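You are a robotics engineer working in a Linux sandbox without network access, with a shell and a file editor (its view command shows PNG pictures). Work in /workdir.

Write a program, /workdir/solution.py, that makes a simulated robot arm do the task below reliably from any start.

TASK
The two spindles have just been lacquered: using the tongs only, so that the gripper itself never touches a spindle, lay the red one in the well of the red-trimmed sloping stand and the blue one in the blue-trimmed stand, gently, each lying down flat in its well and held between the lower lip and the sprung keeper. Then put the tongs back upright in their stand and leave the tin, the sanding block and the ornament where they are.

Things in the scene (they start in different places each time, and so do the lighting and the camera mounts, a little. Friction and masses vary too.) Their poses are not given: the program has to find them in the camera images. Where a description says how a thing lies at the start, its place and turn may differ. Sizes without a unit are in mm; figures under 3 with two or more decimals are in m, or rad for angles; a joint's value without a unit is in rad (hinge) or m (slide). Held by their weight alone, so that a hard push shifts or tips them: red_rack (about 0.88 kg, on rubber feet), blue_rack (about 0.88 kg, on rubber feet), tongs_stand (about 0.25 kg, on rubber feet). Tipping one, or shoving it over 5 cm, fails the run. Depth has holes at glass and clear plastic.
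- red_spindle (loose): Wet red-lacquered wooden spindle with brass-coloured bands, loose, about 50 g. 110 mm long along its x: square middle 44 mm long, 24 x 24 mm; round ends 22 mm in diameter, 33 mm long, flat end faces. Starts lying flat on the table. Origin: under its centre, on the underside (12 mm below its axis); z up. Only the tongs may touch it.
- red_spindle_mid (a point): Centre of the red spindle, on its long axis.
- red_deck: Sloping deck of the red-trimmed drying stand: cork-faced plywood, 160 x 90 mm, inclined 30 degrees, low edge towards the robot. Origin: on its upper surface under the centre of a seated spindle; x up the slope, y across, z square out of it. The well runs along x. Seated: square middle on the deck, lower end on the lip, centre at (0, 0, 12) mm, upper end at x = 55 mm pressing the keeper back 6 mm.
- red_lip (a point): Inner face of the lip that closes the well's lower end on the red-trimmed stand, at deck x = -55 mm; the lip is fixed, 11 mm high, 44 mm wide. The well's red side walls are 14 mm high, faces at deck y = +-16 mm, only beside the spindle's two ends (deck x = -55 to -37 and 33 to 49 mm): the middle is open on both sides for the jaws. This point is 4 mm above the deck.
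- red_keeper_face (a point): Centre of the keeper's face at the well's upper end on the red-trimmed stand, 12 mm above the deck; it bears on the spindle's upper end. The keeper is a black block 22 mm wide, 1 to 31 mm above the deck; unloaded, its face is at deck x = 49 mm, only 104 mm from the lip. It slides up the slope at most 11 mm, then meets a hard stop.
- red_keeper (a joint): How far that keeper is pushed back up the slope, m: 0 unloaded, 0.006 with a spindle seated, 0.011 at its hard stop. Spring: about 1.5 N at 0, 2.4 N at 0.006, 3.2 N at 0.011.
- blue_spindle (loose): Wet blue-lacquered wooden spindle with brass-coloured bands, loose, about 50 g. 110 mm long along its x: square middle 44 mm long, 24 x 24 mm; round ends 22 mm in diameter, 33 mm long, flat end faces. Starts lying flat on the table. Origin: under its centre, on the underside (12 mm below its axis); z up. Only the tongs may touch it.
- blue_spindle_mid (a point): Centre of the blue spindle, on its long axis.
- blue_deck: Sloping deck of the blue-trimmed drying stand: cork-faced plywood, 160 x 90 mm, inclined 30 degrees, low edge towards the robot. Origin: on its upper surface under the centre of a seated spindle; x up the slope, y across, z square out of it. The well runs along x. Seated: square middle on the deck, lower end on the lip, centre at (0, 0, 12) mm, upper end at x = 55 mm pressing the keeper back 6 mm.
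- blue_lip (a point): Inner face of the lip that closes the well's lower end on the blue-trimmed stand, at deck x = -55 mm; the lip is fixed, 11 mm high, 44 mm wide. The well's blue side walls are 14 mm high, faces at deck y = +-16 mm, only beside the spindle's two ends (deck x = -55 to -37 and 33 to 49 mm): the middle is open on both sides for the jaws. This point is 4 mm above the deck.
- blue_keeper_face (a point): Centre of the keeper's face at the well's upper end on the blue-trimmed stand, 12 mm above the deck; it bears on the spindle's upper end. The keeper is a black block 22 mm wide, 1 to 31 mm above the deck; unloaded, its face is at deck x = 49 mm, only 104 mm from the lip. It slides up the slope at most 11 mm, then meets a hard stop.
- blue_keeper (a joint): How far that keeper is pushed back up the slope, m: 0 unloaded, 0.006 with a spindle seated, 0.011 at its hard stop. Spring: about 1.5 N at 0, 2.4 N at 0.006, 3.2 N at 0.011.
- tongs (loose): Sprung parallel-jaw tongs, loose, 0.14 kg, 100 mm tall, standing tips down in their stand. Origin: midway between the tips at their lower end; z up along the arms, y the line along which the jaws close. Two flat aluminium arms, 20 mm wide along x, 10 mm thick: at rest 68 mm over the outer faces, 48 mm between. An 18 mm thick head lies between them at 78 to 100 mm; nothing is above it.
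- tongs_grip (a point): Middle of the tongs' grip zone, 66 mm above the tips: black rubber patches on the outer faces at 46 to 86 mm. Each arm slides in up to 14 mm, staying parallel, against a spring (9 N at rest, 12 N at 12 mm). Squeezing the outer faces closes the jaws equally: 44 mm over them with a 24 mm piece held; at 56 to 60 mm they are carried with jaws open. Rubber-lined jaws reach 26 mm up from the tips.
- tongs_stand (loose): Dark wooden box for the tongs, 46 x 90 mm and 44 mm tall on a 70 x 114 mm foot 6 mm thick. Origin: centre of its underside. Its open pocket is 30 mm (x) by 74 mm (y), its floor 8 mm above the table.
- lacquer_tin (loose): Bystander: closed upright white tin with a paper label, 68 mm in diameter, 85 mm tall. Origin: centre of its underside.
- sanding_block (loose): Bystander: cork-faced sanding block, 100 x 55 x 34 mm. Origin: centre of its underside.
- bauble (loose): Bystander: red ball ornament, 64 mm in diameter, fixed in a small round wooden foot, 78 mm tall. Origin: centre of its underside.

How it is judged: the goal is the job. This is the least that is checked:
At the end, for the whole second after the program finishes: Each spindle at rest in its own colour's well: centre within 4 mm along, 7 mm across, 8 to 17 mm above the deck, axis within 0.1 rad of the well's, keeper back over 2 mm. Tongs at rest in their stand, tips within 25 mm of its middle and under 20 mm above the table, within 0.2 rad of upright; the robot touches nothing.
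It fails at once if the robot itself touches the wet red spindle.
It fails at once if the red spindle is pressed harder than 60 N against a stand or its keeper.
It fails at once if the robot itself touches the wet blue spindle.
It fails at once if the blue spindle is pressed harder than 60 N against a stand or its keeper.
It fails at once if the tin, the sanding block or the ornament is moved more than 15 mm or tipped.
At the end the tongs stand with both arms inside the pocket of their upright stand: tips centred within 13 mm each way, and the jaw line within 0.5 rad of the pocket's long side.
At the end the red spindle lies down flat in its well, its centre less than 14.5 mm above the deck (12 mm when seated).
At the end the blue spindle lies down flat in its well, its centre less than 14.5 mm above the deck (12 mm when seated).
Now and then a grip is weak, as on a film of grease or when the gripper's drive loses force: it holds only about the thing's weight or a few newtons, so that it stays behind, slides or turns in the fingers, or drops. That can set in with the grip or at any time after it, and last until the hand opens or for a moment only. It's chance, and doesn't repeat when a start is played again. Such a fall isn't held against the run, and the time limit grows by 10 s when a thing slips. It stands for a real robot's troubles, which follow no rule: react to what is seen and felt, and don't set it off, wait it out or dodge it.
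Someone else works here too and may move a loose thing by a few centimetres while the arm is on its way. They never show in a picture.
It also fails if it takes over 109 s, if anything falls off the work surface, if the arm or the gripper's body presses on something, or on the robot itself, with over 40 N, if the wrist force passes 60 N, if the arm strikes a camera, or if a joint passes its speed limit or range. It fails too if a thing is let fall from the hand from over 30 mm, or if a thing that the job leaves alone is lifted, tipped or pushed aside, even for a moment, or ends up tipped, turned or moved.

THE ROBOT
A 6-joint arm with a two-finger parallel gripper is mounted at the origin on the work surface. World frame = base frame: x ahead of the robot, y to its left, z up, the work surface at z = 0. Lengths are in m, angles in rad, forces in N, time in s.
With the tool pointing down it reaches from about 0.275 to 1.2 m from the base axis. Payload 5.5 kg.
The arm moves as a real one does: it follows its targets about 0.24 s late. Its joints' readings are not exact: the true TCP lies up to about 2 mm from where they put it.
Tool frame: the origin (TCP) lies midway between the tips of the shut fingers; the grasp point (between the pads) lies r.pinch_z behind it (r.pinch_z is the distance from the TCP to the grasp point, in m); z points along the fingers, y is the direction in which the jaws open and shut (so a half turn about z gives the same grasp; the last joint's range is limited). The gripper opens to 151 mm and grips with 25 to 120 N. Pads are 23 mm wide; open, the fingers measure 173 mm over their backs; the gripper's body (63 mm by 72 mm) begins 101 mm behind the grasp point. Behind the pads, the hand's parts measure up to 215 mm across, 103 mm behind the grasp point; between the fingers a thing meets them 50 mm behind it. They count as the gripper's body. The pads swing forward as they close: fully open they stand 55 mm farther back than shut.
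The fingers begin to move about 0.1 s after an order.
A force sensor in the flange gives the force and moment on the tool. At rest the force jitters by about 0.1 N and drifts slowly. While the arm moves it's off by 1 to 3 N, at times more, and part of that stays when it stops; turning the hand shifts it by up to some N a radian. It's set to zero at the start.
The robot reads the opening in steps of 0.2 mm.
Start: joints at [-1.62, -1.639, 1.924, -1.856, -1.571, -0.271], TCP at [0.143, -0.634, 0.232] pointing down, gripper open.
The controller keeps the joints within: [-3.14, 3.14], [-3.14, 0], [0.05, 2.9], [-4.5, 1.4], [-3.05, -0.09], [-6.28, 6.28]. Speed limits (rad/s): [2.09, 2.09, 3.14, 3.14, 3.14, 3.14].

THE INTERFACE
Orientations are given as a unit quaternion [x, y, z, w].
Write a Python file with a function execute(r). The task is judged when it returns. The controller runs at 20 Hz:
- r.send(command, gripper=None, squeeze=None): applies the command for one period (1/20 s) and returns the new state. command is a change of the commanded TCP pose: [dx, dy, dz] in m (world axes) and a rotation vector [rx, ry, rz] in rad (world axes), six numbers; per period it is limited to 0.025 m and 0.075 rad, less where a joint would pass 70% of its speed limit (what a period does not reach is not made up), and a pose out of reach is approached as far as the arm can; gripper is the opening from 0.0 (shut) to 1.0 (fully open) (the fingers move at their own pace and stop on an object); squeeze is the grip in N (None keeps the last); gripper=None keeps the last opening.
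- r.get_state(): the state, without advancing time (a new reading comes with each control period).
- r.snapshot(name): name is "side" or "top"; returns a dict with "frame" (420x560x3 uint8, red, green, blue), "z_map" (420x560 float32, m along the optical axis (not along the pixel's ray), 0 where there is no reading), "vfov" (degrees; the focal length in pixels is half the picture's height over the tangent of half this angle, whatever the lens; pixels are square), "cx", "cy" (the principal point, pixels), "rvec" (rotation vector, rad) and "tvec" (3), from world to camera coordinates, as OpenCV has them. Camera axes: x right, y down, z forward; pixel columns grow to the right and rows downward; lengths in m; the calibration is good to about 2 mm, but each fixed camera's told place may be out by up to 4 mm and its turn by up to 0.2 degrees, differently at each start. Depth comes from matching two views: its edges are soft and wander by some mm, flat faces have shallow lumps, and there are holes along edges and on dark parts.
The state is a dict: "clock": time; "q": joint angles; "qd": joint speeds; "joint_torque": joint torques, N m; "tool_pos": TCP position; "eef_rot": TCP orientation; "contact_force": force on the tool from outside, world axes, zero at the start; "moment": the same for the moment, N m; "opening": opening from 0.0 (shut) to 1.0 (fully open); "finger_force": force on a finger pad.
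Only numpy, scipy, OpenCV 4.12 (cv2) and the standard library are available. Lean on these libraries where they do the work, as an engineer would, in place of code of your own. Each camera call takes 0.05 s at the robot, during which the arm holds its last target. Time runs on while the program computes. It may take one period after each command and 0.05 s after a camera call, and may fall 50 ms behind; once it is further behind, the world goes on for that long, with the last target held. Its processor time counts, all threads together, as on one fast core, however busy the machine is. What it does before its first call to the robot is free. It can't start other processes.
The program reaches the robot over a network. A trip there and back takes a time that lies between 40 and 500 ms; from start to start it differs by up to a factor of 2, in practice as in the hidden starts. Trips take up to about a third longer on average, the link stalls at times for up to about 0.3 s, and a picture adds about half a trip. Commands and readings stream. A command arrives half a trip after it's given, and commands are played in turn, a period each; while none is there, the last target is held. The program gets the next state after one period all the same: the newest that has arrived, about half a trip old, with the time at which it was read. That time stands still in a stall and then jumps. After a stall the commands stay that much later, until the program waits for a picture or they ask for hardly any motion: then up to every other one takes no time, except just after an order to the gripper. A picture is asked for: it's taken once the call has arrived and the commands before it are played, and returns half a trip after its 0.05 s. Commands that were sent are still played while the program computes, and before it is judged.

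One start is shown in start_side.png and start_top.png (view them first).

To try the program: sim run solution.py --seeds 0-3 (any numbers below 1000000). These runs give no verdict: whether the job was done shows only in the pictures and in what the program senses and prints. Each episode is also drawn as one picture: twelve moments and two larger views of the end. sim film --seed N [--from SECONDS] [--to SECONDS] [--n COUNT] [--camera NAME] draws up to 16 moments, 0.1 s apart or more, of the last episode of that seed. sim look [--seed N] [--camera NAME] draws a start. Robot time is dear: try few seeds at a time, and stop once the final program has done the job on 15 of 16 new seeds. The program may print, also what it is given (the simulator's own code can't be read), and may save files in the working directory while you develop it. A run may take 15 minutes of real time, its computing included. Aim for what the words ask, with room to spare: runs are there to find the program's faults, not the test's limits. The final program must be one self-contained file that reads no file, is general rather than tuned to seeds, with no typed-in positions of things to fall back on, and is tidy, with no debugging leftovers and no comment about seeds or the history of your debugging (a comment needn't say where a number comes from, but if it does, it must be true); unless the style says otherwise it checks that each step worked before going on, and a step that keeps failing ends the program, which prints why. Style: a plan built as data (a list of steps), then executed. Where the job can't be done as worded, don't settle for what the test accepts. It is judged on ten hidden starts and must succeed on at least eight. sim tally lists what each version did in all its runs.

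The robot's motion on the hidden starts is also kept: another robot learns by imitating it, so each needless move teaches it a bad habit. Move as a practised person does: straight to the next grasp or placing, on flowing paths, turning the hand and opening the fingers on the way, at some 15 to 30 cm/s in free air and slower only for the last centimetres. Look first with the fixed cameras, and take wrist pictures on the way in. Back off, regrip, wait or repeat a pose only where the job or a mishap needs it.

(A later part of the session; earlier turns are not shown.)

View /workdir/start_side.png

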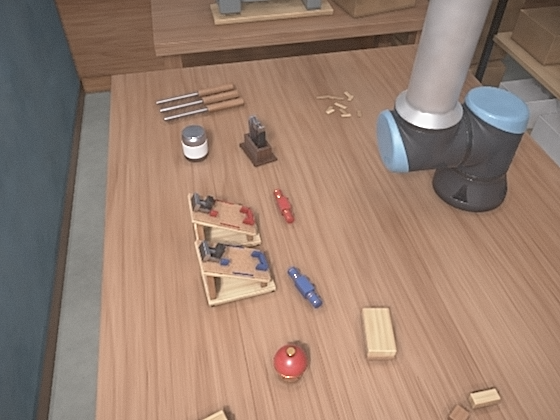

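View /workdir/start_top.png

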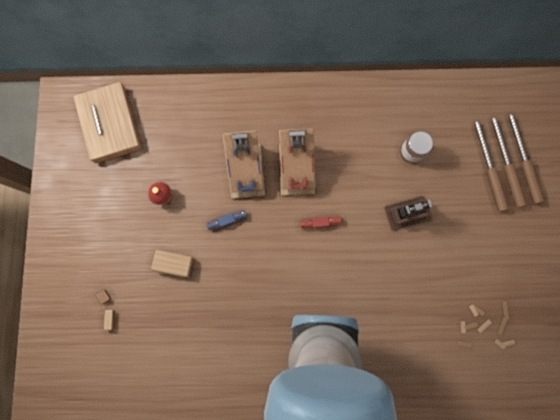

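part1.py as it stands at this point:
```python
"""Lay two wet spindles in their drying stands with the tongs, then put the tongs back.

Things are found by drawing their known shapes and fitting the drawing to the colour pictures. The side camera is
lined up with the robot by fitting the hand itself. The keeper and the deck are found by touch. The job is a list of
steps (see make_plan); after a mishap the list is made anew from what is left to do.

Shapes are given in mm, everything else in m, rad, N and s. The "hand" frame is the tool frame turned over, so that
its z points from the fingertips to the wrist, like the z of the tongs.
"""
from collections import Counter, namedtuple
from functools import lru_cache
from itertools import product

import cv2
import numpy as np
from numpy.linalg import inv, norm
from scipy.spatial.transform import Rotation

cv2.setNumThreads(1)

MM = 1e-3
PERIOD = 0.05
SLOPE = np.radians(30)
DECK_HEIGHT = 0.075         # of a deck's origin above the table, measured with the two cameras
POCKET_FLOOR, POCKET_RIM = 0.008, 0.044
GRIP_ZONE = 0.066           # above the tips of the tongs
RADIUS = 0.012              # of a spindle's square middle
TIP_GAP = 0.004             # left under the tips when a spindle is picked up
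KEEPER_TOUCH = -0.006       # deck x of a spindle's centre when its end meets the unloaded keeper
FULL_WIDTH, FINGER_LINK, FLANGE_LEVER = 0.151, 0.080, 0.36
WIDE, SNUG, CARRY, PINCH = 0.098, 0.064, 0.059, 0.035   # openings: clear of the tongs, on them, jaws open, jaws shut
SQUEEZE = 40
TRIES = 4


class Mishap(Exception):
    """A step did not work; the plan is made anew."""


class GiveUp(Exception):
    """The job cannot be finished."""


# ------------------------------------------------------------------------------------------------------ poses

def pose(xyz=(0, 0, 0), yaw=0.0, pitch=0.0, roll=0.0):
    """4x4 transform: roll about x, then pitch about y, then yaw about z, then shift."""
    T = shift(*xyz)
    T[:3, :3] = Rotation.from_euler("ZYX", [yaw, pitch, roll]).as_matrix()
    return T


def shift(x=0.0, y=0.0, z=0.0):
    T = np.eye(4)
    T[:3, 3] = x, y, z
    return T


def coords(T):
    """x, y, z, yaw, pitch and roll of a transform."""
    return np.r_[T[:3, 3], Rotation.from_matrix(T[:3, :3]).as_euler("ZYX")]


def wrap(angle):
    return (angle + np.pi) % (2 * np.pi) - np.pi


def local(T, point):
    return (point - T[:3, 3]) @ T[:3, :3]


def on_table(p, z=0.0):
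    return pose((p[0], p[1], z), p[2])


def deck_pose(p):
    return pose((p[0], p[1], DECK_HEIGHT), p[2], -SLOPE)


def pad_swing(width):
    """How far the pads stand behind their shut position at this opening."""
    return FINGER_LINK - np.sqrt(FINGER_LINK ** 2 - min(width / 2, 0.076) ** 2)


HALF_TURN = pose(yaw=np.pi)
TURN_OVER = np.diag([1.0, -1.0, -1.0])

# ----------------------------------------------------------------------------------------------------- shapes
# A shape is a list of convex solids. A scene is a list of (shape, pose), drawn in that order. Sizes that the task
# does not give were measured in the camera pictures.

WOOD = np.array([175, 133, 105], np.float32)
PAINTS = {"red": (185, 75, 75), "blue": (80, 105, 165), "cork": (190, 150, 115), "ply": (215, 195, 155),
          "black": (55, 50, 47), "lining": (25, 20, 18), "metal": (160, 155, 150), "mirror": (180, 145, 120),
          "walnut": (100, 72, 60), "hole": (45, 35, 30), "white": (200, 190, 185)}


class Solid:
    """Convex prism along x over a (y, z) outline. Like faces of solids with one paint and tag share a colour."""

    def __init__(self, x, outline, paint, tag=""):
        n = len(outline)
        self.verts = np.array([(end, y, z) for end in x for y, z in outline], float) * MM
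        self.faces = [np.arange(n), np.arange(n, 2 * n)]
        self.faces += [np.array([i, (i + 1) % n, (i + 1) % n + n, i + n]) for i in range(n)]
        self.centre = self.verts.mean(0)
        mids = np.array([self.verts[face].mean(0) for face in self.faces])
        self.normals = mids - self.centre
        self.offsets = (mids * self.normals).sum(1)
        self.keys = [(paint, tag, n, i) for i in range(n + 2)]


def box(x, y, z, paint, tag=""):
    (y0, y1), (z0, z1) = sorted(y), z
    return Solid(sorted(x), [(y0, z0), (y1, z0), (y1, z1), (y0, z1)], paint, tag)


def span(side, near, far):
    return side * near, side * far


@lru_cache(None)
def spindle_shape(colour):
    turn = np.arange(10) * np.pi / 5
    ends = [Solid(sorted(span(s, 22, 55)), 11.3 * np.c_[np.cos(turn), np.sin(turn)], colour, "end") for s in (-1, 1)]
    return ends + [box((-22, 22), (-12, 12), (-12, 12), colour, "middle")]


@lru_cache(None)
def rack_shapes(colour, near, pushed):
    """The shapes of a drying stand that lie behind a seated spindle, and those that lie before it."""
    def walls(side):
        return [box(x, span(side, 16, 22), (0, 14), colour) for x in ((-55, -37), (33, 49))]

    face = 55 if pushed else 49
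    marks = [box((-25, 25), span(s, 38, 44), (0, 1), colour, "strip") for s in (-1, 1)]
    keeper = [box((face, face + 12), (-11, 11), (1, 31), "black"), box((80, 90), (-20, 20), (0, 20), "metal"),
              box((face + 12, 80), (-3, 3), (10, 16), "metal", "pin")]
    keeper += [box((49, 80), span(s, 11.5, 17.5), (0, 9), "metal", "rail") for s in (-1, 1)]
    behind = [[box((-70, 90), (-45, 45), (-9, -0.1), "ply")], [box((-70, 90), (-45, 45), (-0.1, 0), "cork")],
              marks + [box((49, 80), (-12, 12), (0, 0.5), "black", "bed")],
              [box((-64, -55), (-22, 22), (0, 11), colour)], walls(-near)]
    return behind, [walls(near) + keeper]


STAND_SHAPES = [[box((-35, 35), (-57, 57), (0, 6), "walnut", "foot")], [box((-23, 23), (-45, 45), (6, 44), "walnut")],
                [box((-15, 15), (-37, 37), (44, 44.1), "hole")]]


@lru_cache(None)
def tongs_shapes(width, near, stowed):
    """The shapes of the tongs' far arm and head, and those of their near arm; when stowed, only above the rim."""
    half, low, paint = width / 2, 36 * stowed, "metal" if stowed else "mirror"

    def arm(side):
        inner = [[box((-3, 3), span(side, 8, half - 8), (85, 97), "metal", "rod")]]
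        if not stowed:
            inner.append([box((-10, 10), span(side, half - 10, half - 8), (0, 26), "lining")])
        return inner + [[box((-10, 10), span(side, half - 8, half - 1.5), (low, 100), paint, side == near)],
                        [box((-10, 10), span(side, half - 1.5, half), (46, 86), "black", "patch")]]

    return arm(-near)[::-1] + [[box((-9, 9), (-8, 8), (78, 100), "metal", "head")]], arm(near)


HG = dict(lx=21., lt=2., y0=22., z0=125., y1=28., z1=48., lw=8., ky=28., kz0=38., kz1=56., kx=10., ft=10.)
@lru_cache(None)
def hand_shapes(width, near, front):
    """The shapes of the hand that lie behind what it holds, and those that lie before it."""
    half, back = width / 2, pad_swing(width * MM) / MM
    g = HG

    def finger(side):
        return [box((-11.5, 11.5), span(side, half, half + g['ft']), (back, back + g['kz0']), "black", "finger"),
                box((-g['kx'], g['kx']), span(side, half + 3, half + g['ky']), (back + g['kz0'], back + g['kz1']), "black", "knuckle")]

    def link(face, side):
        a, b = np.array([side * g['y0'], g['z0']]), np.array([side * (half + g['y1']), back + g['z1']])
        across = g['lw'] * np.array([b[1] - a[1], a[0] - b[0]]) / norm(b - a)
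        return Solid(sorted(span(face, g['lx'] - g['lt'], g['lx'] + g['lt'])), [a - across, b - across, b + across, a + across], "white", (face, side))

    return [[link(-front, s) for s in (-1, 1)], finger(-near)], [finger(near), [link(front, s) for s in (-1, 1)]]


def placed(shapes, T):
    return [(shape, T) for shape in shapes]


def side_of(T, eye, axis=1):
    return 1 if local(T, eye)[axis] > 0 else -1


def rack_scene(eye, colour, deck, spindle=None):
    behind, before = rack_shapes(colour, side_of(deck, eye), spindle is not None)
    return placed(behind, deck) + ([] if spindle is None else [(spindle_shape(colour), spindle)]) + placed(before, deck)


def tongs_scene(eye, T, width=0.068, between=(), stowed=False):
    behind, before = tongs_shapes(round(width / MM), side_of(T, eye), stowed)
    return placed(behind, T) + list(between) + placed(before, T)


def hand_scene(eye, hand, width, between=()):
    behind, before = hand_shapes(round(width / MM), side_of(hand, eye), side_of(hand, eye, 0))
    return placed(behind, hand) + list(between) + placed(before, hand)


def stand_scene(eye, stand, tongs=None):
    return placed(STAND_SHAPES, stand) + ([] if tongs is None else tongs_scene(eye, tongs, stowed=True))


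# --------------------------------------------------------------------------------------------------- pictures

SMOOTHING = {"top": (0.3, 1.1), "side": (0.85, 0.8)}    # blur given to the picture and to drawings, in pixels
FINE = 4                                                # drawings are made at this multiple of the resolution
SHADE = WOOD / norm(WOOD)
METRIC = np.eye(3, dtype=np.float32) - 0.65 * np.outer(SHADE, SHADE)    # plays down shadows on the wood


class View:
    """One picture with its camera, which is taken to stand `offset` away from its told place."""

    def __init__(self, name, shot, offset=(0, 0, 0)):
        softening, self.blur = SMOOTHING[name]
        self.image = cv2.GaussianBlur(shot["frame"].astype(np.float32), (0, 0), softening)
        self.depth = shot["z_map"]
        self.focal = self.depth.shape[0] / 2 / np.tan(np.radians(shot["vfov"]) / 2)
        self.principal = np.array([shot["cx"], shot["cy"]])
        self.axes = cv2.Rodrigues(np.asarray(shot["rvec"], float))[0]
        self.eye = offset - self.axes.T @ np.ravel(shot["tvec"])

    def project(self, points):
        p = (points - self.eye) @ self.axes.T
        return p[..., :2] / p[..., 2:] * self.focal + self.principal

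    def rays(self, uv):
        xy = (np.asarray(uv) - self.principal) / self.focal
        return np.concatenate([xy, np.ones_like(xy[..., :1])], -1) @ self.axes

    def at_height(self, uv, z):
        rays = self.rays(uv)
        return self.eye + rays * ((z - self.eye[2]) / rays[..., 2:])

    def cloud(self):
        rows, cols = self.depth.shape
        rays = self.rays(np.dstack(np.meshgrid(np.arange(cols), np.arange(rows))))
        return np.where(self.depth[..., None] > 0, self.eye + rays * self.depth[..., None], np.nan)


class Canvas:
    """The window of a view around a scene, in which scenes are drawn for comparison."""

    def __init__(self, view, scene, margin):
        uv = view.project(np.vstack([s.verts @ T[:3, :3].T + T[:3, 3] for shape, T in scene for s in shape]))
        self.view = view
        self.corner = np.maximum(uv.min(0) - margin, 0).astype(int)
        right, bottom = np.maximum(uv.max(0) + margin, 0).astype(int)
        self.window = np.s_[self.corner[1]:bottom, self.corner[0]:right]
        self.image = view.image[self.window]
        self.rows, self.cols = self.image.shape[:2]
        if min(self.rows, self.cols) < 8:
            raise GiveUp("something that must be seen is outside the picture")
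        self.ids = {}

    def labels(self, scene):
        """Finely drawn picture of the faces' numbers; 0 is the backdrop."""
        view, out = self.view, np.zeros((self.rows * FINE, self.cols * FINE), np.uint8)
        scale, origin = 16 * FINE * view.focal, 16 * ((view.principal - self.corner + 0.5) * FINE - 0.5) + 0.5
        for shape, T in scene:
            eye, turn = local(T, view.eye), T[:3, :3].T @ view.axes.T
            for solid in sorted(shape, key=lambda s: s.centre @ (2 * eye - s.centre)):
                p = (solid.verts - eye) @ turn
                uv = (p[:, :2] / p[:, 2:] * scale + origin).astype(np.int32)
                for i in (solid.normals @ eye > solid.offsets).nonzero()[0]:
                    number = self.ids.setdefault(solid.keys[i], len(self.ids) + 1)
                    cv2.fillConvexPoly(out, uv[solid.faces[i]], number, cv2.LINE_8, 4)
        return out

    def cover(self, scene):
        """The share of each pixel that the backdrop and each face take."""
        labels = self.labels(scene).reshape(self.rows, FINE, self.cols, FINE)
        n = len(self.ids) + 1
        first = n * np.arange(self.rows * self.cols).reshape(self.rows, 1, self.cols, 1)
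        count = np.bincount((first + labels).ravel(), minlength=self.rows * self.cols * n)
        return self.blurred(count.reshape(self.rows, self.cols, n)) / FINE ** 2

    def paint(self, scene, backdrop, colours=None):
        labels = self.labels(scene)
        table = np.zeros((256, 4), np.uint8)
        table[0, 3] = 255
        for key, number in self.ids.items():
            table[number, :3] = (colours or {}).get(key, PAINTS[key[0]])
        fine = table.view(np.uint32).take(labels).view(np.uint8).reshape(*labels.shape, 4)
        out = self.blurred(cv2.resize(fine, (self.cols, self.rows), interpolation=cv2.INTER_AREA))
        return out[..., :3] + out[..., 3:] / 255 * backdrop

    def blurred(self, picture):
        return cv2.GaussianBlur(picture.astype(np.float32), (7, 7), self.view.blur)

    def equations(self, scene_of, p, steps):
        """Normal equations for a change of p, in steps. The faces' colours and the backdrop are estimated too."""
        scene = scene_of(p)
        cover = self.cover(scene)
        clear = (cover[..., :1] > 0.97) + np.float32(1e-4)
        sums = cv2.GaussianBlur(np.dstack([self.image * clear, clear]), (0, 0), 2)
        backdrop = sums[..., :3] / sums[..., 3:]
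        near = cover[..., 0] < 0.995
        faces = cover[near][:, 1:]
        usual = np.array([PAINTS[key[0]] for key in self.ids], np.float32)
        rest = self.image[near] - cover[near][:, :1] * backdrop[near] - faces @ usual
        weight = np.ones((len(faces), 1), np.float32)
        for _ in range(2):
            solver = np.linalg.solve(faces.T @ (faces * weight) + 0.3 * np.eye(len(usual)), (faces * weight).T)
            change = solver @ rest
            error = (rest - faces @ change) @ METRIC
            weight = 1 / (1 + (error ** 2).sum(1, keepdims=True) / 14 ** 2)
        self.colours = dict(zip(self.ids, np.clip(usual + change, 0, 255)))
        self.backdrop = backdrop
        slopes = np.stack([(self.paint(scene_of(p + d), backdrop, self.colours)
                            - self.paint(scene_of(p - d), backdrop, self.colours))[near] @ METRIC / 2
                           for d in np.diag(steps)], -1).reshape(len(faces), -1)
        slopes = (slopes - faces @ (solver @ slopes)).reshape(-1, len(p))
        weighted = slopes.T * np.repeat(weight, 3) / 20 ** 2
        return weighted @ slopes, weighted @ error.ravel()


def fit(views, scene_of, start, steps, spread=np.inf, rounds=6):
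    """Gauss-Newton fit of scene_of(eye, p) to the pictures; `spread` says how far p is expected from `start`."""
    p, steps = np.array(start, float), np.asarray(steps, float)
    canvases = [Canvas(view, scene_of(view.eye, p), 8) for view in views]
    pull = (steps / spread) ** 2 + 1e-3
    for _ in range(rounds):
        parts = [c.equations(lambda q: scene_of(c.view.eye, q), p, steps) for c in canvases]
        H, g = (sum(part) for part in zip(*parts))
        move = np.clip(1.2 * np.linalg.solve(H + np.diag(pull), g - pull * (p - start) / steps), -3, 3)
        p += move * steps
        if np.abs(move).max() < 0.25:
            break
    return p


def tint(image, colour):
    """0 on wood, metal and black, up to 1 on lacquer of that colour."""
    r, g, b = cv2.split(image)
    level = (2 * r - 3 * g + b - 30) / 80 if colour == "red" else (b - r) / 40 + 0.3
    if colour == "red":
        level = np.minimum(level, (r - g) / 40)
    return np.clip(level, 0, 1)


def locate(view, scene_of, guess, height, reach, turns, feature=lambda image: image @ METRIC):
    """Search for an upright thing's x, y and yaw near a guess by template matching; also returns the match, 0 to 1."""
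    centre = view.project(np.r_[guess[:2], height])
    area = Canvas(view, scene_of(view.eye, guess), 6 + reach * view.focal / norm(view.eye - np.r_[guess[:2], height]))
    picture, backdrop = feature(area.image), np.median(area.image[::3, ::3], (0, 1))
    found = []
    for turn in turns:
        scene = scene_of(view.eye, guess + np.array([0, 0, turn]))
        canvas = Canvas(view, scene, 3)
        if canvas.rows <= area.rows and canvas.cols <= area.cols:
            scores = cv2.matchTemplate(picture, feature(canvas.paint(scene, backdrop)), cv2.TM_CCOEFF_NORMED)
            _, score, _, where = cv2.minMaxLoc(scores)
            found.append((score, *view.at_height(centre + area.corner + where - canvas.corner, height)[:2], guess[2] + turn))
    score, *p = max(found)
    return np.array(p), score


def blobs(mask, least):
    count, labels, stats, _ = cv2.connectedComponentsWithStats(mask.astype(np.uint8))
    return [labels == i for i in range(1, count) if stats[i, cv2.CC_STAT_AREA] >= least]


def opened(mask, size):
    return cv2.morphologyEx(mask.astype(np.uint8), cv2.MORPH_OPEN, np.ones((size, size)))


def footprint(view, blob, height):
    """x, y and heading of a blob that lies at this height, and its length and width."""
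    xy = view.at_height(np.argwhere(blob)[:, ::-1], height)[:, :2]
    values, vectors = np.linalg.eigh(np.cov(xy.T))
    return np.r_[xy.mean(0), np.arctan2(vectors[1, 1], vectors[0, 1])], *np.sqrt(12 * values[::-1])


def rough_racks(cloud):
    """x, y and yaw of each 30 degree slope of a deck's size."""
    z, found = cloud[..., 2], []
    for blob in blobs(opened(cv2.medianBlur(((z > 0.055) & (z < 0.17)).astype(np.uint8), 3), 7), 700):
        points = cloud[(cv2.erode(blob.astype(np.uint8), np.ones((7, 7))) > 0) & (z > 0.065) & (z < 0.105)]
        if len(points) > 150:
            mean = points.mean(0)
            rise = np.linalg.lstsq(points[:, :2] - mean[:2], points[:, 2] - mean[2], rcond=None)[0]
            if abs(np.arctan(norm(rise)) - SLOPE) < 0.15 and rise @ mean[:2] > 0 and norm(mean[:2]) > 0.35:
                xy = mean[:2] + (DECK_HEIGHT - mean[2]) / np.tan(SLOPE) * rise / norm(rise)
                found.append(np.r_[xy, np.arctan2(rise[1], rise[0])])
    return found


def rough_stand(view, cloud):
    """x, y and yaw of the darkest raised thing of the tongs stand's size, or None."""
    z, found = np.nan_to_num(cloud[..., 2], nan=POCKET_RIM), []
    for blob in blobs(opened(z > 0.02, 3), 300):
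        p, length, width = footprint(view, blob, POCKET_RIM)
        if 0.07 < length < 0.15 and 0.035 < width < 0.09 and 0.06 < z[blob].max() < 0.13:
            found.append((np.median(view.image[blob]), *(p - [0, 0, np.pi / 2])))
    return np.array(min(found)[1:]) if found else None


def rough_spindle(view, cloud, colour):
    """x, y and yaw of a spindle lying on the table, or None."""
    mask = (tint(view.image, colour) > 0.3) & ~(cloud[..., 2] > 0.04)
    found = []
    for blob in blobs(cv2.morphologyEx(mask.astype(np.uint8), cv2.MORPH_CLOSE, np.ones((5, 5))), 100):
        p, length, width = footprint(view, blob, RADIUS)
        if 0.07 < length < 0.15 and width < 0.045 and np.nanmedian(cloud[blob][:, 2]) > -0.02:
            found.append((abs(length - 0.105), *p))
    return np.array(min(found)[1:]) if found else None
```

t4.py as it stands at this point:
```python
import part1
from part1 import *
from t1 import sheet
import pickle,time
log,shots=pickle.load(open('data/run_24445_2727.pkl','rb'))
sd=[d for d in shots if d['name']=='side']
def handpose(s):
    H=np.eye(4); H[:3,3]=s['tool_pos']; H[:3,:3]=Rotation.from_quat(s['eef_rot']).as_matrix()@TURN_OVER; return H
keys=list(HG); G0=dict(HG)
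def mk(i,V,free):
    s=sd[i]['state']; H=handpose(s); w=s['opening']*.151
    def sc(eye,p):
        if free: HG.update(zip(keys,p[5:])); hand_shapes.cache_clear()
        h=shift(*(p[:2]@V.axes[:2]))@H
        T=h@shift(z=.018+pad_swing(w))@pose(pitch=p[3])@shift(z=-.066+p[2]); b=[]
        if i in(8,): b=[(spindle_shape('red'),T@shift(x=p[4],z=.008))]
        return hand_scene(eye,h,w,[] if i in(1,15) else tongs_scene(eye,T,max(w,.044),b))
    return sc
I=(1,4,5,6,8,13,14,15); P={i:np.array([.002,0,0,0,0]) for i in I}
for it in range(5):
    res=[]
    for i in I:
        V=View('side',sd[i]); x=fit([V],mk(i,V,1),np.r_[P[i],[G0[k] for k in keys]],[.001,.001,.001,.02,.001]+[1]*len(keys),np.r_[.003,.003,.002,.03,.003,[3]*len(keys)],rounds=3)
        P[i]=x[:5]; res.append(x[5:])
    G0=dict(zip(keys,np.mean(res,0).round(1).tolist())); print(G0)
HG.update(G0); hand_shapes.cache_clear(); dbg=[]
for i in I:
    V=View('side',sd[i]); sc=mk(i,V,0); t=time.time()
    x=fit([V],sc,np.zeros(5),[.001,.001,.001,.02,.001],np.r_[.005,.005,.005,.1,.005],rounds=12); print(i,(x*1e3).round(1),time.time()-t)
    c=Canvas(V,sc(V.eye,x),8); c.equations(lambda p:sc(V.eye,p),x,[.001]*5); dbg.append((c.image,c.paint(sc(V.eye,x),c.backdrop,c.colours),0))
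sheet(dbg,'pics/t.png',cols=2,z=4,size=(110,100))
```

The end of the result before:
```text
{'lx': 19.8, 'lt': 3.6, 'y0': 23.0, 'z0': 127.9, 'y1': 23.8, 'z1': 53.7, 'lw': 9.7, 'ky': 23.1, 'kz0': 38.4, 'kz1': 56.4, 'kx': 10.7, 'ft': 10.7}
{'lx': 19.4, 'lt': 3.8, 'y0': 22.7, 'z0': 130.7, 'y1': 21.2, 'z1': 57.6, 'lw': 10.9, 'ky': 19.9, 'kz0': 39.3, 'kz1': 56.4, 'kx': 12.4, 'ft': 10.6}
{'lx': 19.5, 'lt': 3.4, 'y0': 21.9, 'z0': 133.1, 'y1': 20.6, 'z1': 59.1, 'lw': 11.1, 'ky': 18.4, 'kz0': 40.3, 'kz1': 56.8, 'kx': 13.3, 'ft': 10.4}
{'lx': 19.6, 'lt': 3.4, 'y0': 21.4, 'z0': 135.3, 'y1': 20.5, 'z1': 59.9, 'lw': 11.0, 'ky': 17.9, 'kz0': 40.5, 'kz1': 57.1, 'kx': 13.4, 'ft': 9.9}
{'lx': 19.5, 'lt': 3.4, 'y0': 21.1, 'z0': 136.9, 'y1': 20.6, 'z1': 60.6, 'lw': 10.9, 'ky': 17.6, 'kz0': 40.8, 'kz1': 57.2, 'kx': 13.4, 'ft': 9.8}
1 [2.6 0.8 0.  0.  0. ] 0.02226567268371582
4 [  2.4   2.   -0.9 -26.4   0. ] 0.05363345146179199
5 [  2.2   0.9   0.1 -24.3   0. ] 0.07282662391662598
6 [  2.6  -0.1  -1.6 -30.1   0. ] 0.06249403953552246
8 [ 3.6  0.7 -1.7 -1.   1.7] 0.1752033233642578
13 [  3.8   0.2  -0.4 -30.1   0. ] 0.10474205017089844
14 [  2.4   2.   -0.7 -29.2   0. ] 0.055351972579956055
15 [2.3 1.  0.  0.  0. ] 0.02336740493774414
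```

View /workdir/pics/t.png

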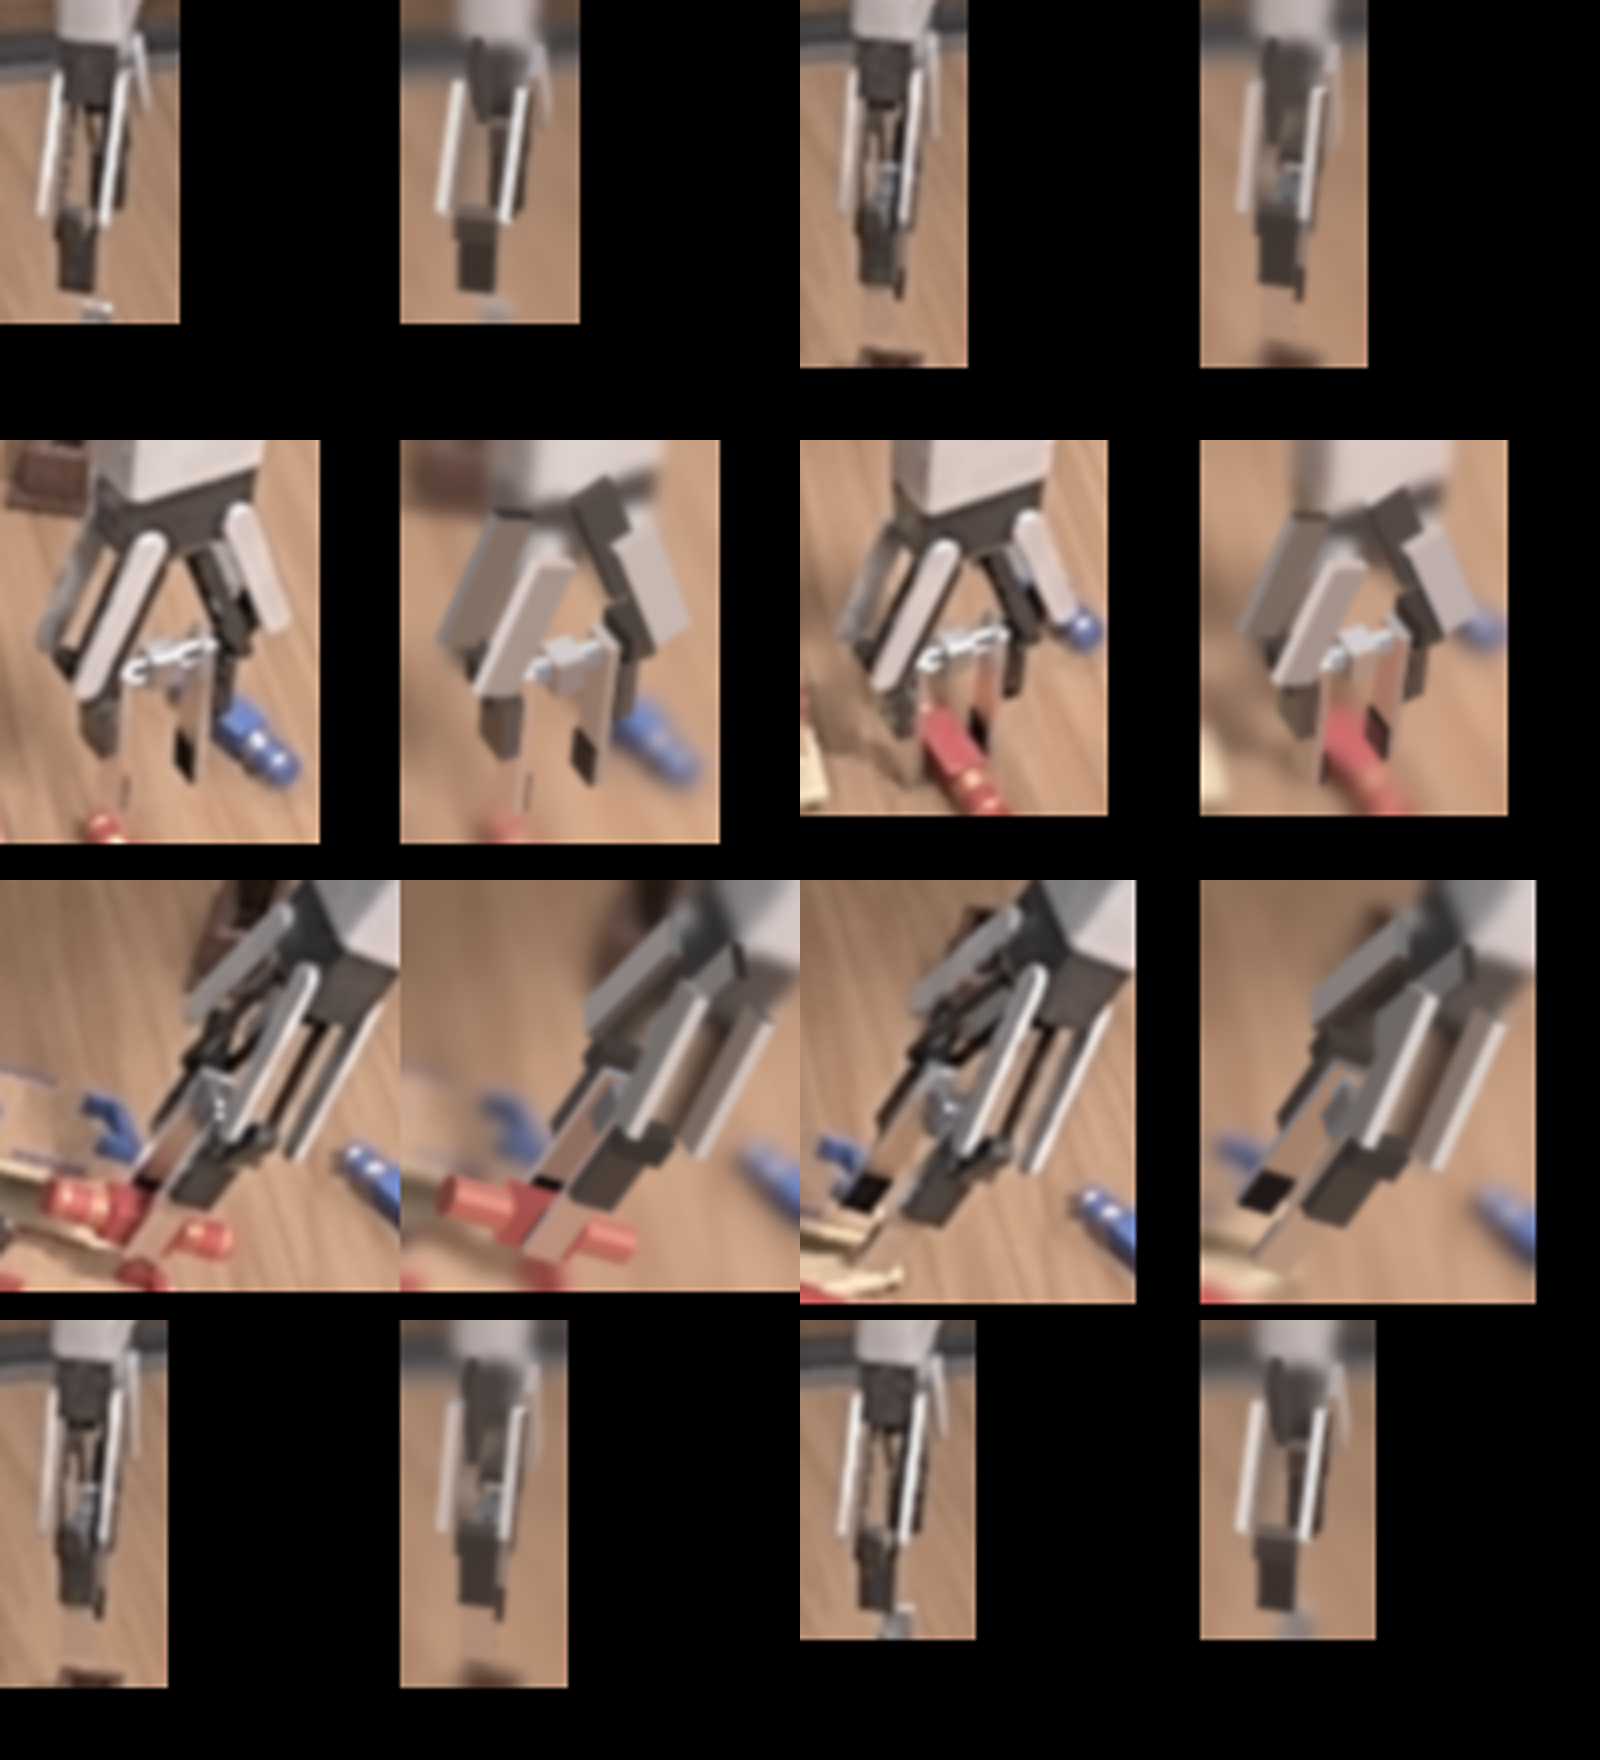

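```bash
cd /workdir; python3 - <<'E'
s=open('part1.py').read()
a=s.index("HG = dict"); b=s.index("def placed")
s=s[:a]+'''HG = dict(lx=20., lt=2., y0=18., z0=140., y1=21., z1=60., lw=7.5, ky=18., kz0=40., kz1=57., kx=13., dx=9., dy0=12., dz0=128., dy1=10., dz1=55., dw=6.)
@lru_cache(None)
def hand_shapes(width, near, front):
    """The shapes of the hand that lie behind what it holds, and those that lie before it."""
    half, back = width / 2, pad_swing(width * MM) / MM
    g = HG

    def link(x, side, root, end, reach, paint):
        a, b = np.multiply(root, (side, 1)), np.multiply(np.add(end, (half, back)), (side, 1))
        across = reach * np.array([b[1] - a[1], a[0] - b[0]]) / norm(b - a)
        return Solid(sorted(x), [a - across, b - across, b + across, a + across], paint, (x, side))

    def finger(side):
        return [box((-11.5, 11.5), span(side, half, half + 10), (back, back + g['kz0']), "black", "finger"),
                box((-g['kx'], g['kx']), span(side, half + 3, half + g['ky']), (back + g['kz0'], back + g['kz1']), "black", "knuckle"),
                *[link(span(f, g['dx']-2, g['dx']+2), side, (g['dy0'], g['dz0']), (g['dy1'], g['dz1']), g['dw'], "black") for f in (-1, 1)]]

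    def plates(face):
        return [link(span(face, g['lx'] - g['lt'], g['lx'] + g['lt']), s, (g['y0'], g['z0']), (g['y1'], g['z1']), g['lw'], "white") for s in (-1, 1)]

    return [plates(-front), finger(-near)], [finger(near), plates(front)]


'''+s[b:]
open('part1.py','w').write(s)
E
sed -i "s/keys=list(HG); G0=dict(HG)/keys=[k for k in HG if k not in ('lw','lt')]; G0=dict(HG)/" t4.py; OMP_NUM_THREADS=1 python3 t4.py
```

View /workdir/pics/t.png

```text
{'lx': 18.9, 'y0': 21.1, 'z0': 141.9, 'y1': 23.7, 'z1': 60.4, 'ky': 17.4, 'kz0': 39.7, 'kz1': 57.6, 'kx': 12.6, 'dx': 10.8, 'dy0': 13.2, 'dz0': 127.2, 'dy1': 9.2, 'dz1': 54.4, 'dw': 4.2}
{'lx': 18.9, 'y0': 23.6, 'z0': 143.6, 'y1': 25.1, 'z1': 61.2, 'ky': 17.6, 'kz0': 39.8, 'kz1': 57.5, 'kx': 12.5, 'dx': 11.6, 'dy0': 13.5, 'dz0': 126.0, 'dy1': 8.8, 'dz1': 54.0, 'dw': 3.6}
{'lx': 19.1, 'y0': 24.4, 'z0': 145.6, 'y1': 25.4, 'z1': 61.6, 'ky': 17.9, 'kz0': 39.9, 'kz1': 57.5, 'kx': 12.4, 'dx': 11.9, 'dy0': 14.1, 'dz0': 125.7, 'dy1': 9.0, 'dz1': 53.5, 'dw': 3.5}
{'lx': 19.1, 'y0': 24.1, 'z0': 147.1, 'y1': 25.3, 'z1': 61.5, 'ky': 18.0, 'kz0': 39.9, 'kz1': 57.5, 'kx': 12.4, 'dx': 11.3, 'dy0': 13.9, 'dz0': 124.8, 'dy1': 9.5, 'dz1': 53.5, 'dw': 3.4}
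{'lx': 19.1, 'y0': 23.5, 'z0': 148.2, 'y1': 25.4, 'z1': 61.6, 'ky': 18.2, 'kz0': 39.9, 'kz1': 57.3, 'kx': 12.3, 'dx': 11.6, 'dy0': 13.2, 'dz0': 123.6, 'dy1': 9.4, 'dz1': 52.8, 'dw': 2.8}
1 [2.1 1.2 0.  0.  0. ] 0.029111862182617188
4 [  1.6   1.5  -1.3 -13.3   0. ] 0.057631492614746094
5 [  1.8   0.5  -0.7 -16.5   0. ] 0.07356119155883789
6 [  2.3   0.6  -0.8 -25.5   0. ] 0.08147907257080078
8 [ 3.1  0.2 -2.  -0.5  1. ] 0.12355351448059082
13 [  2.7   0.5   0.3 -25.    0. ] 0.08111381530761719
14 [  1.6   1.3  -1.6 -14.    0. ] 0.04513883590698242
15 [1.7 1.3 0.  0.  0. ] 0.0227663516998291
```

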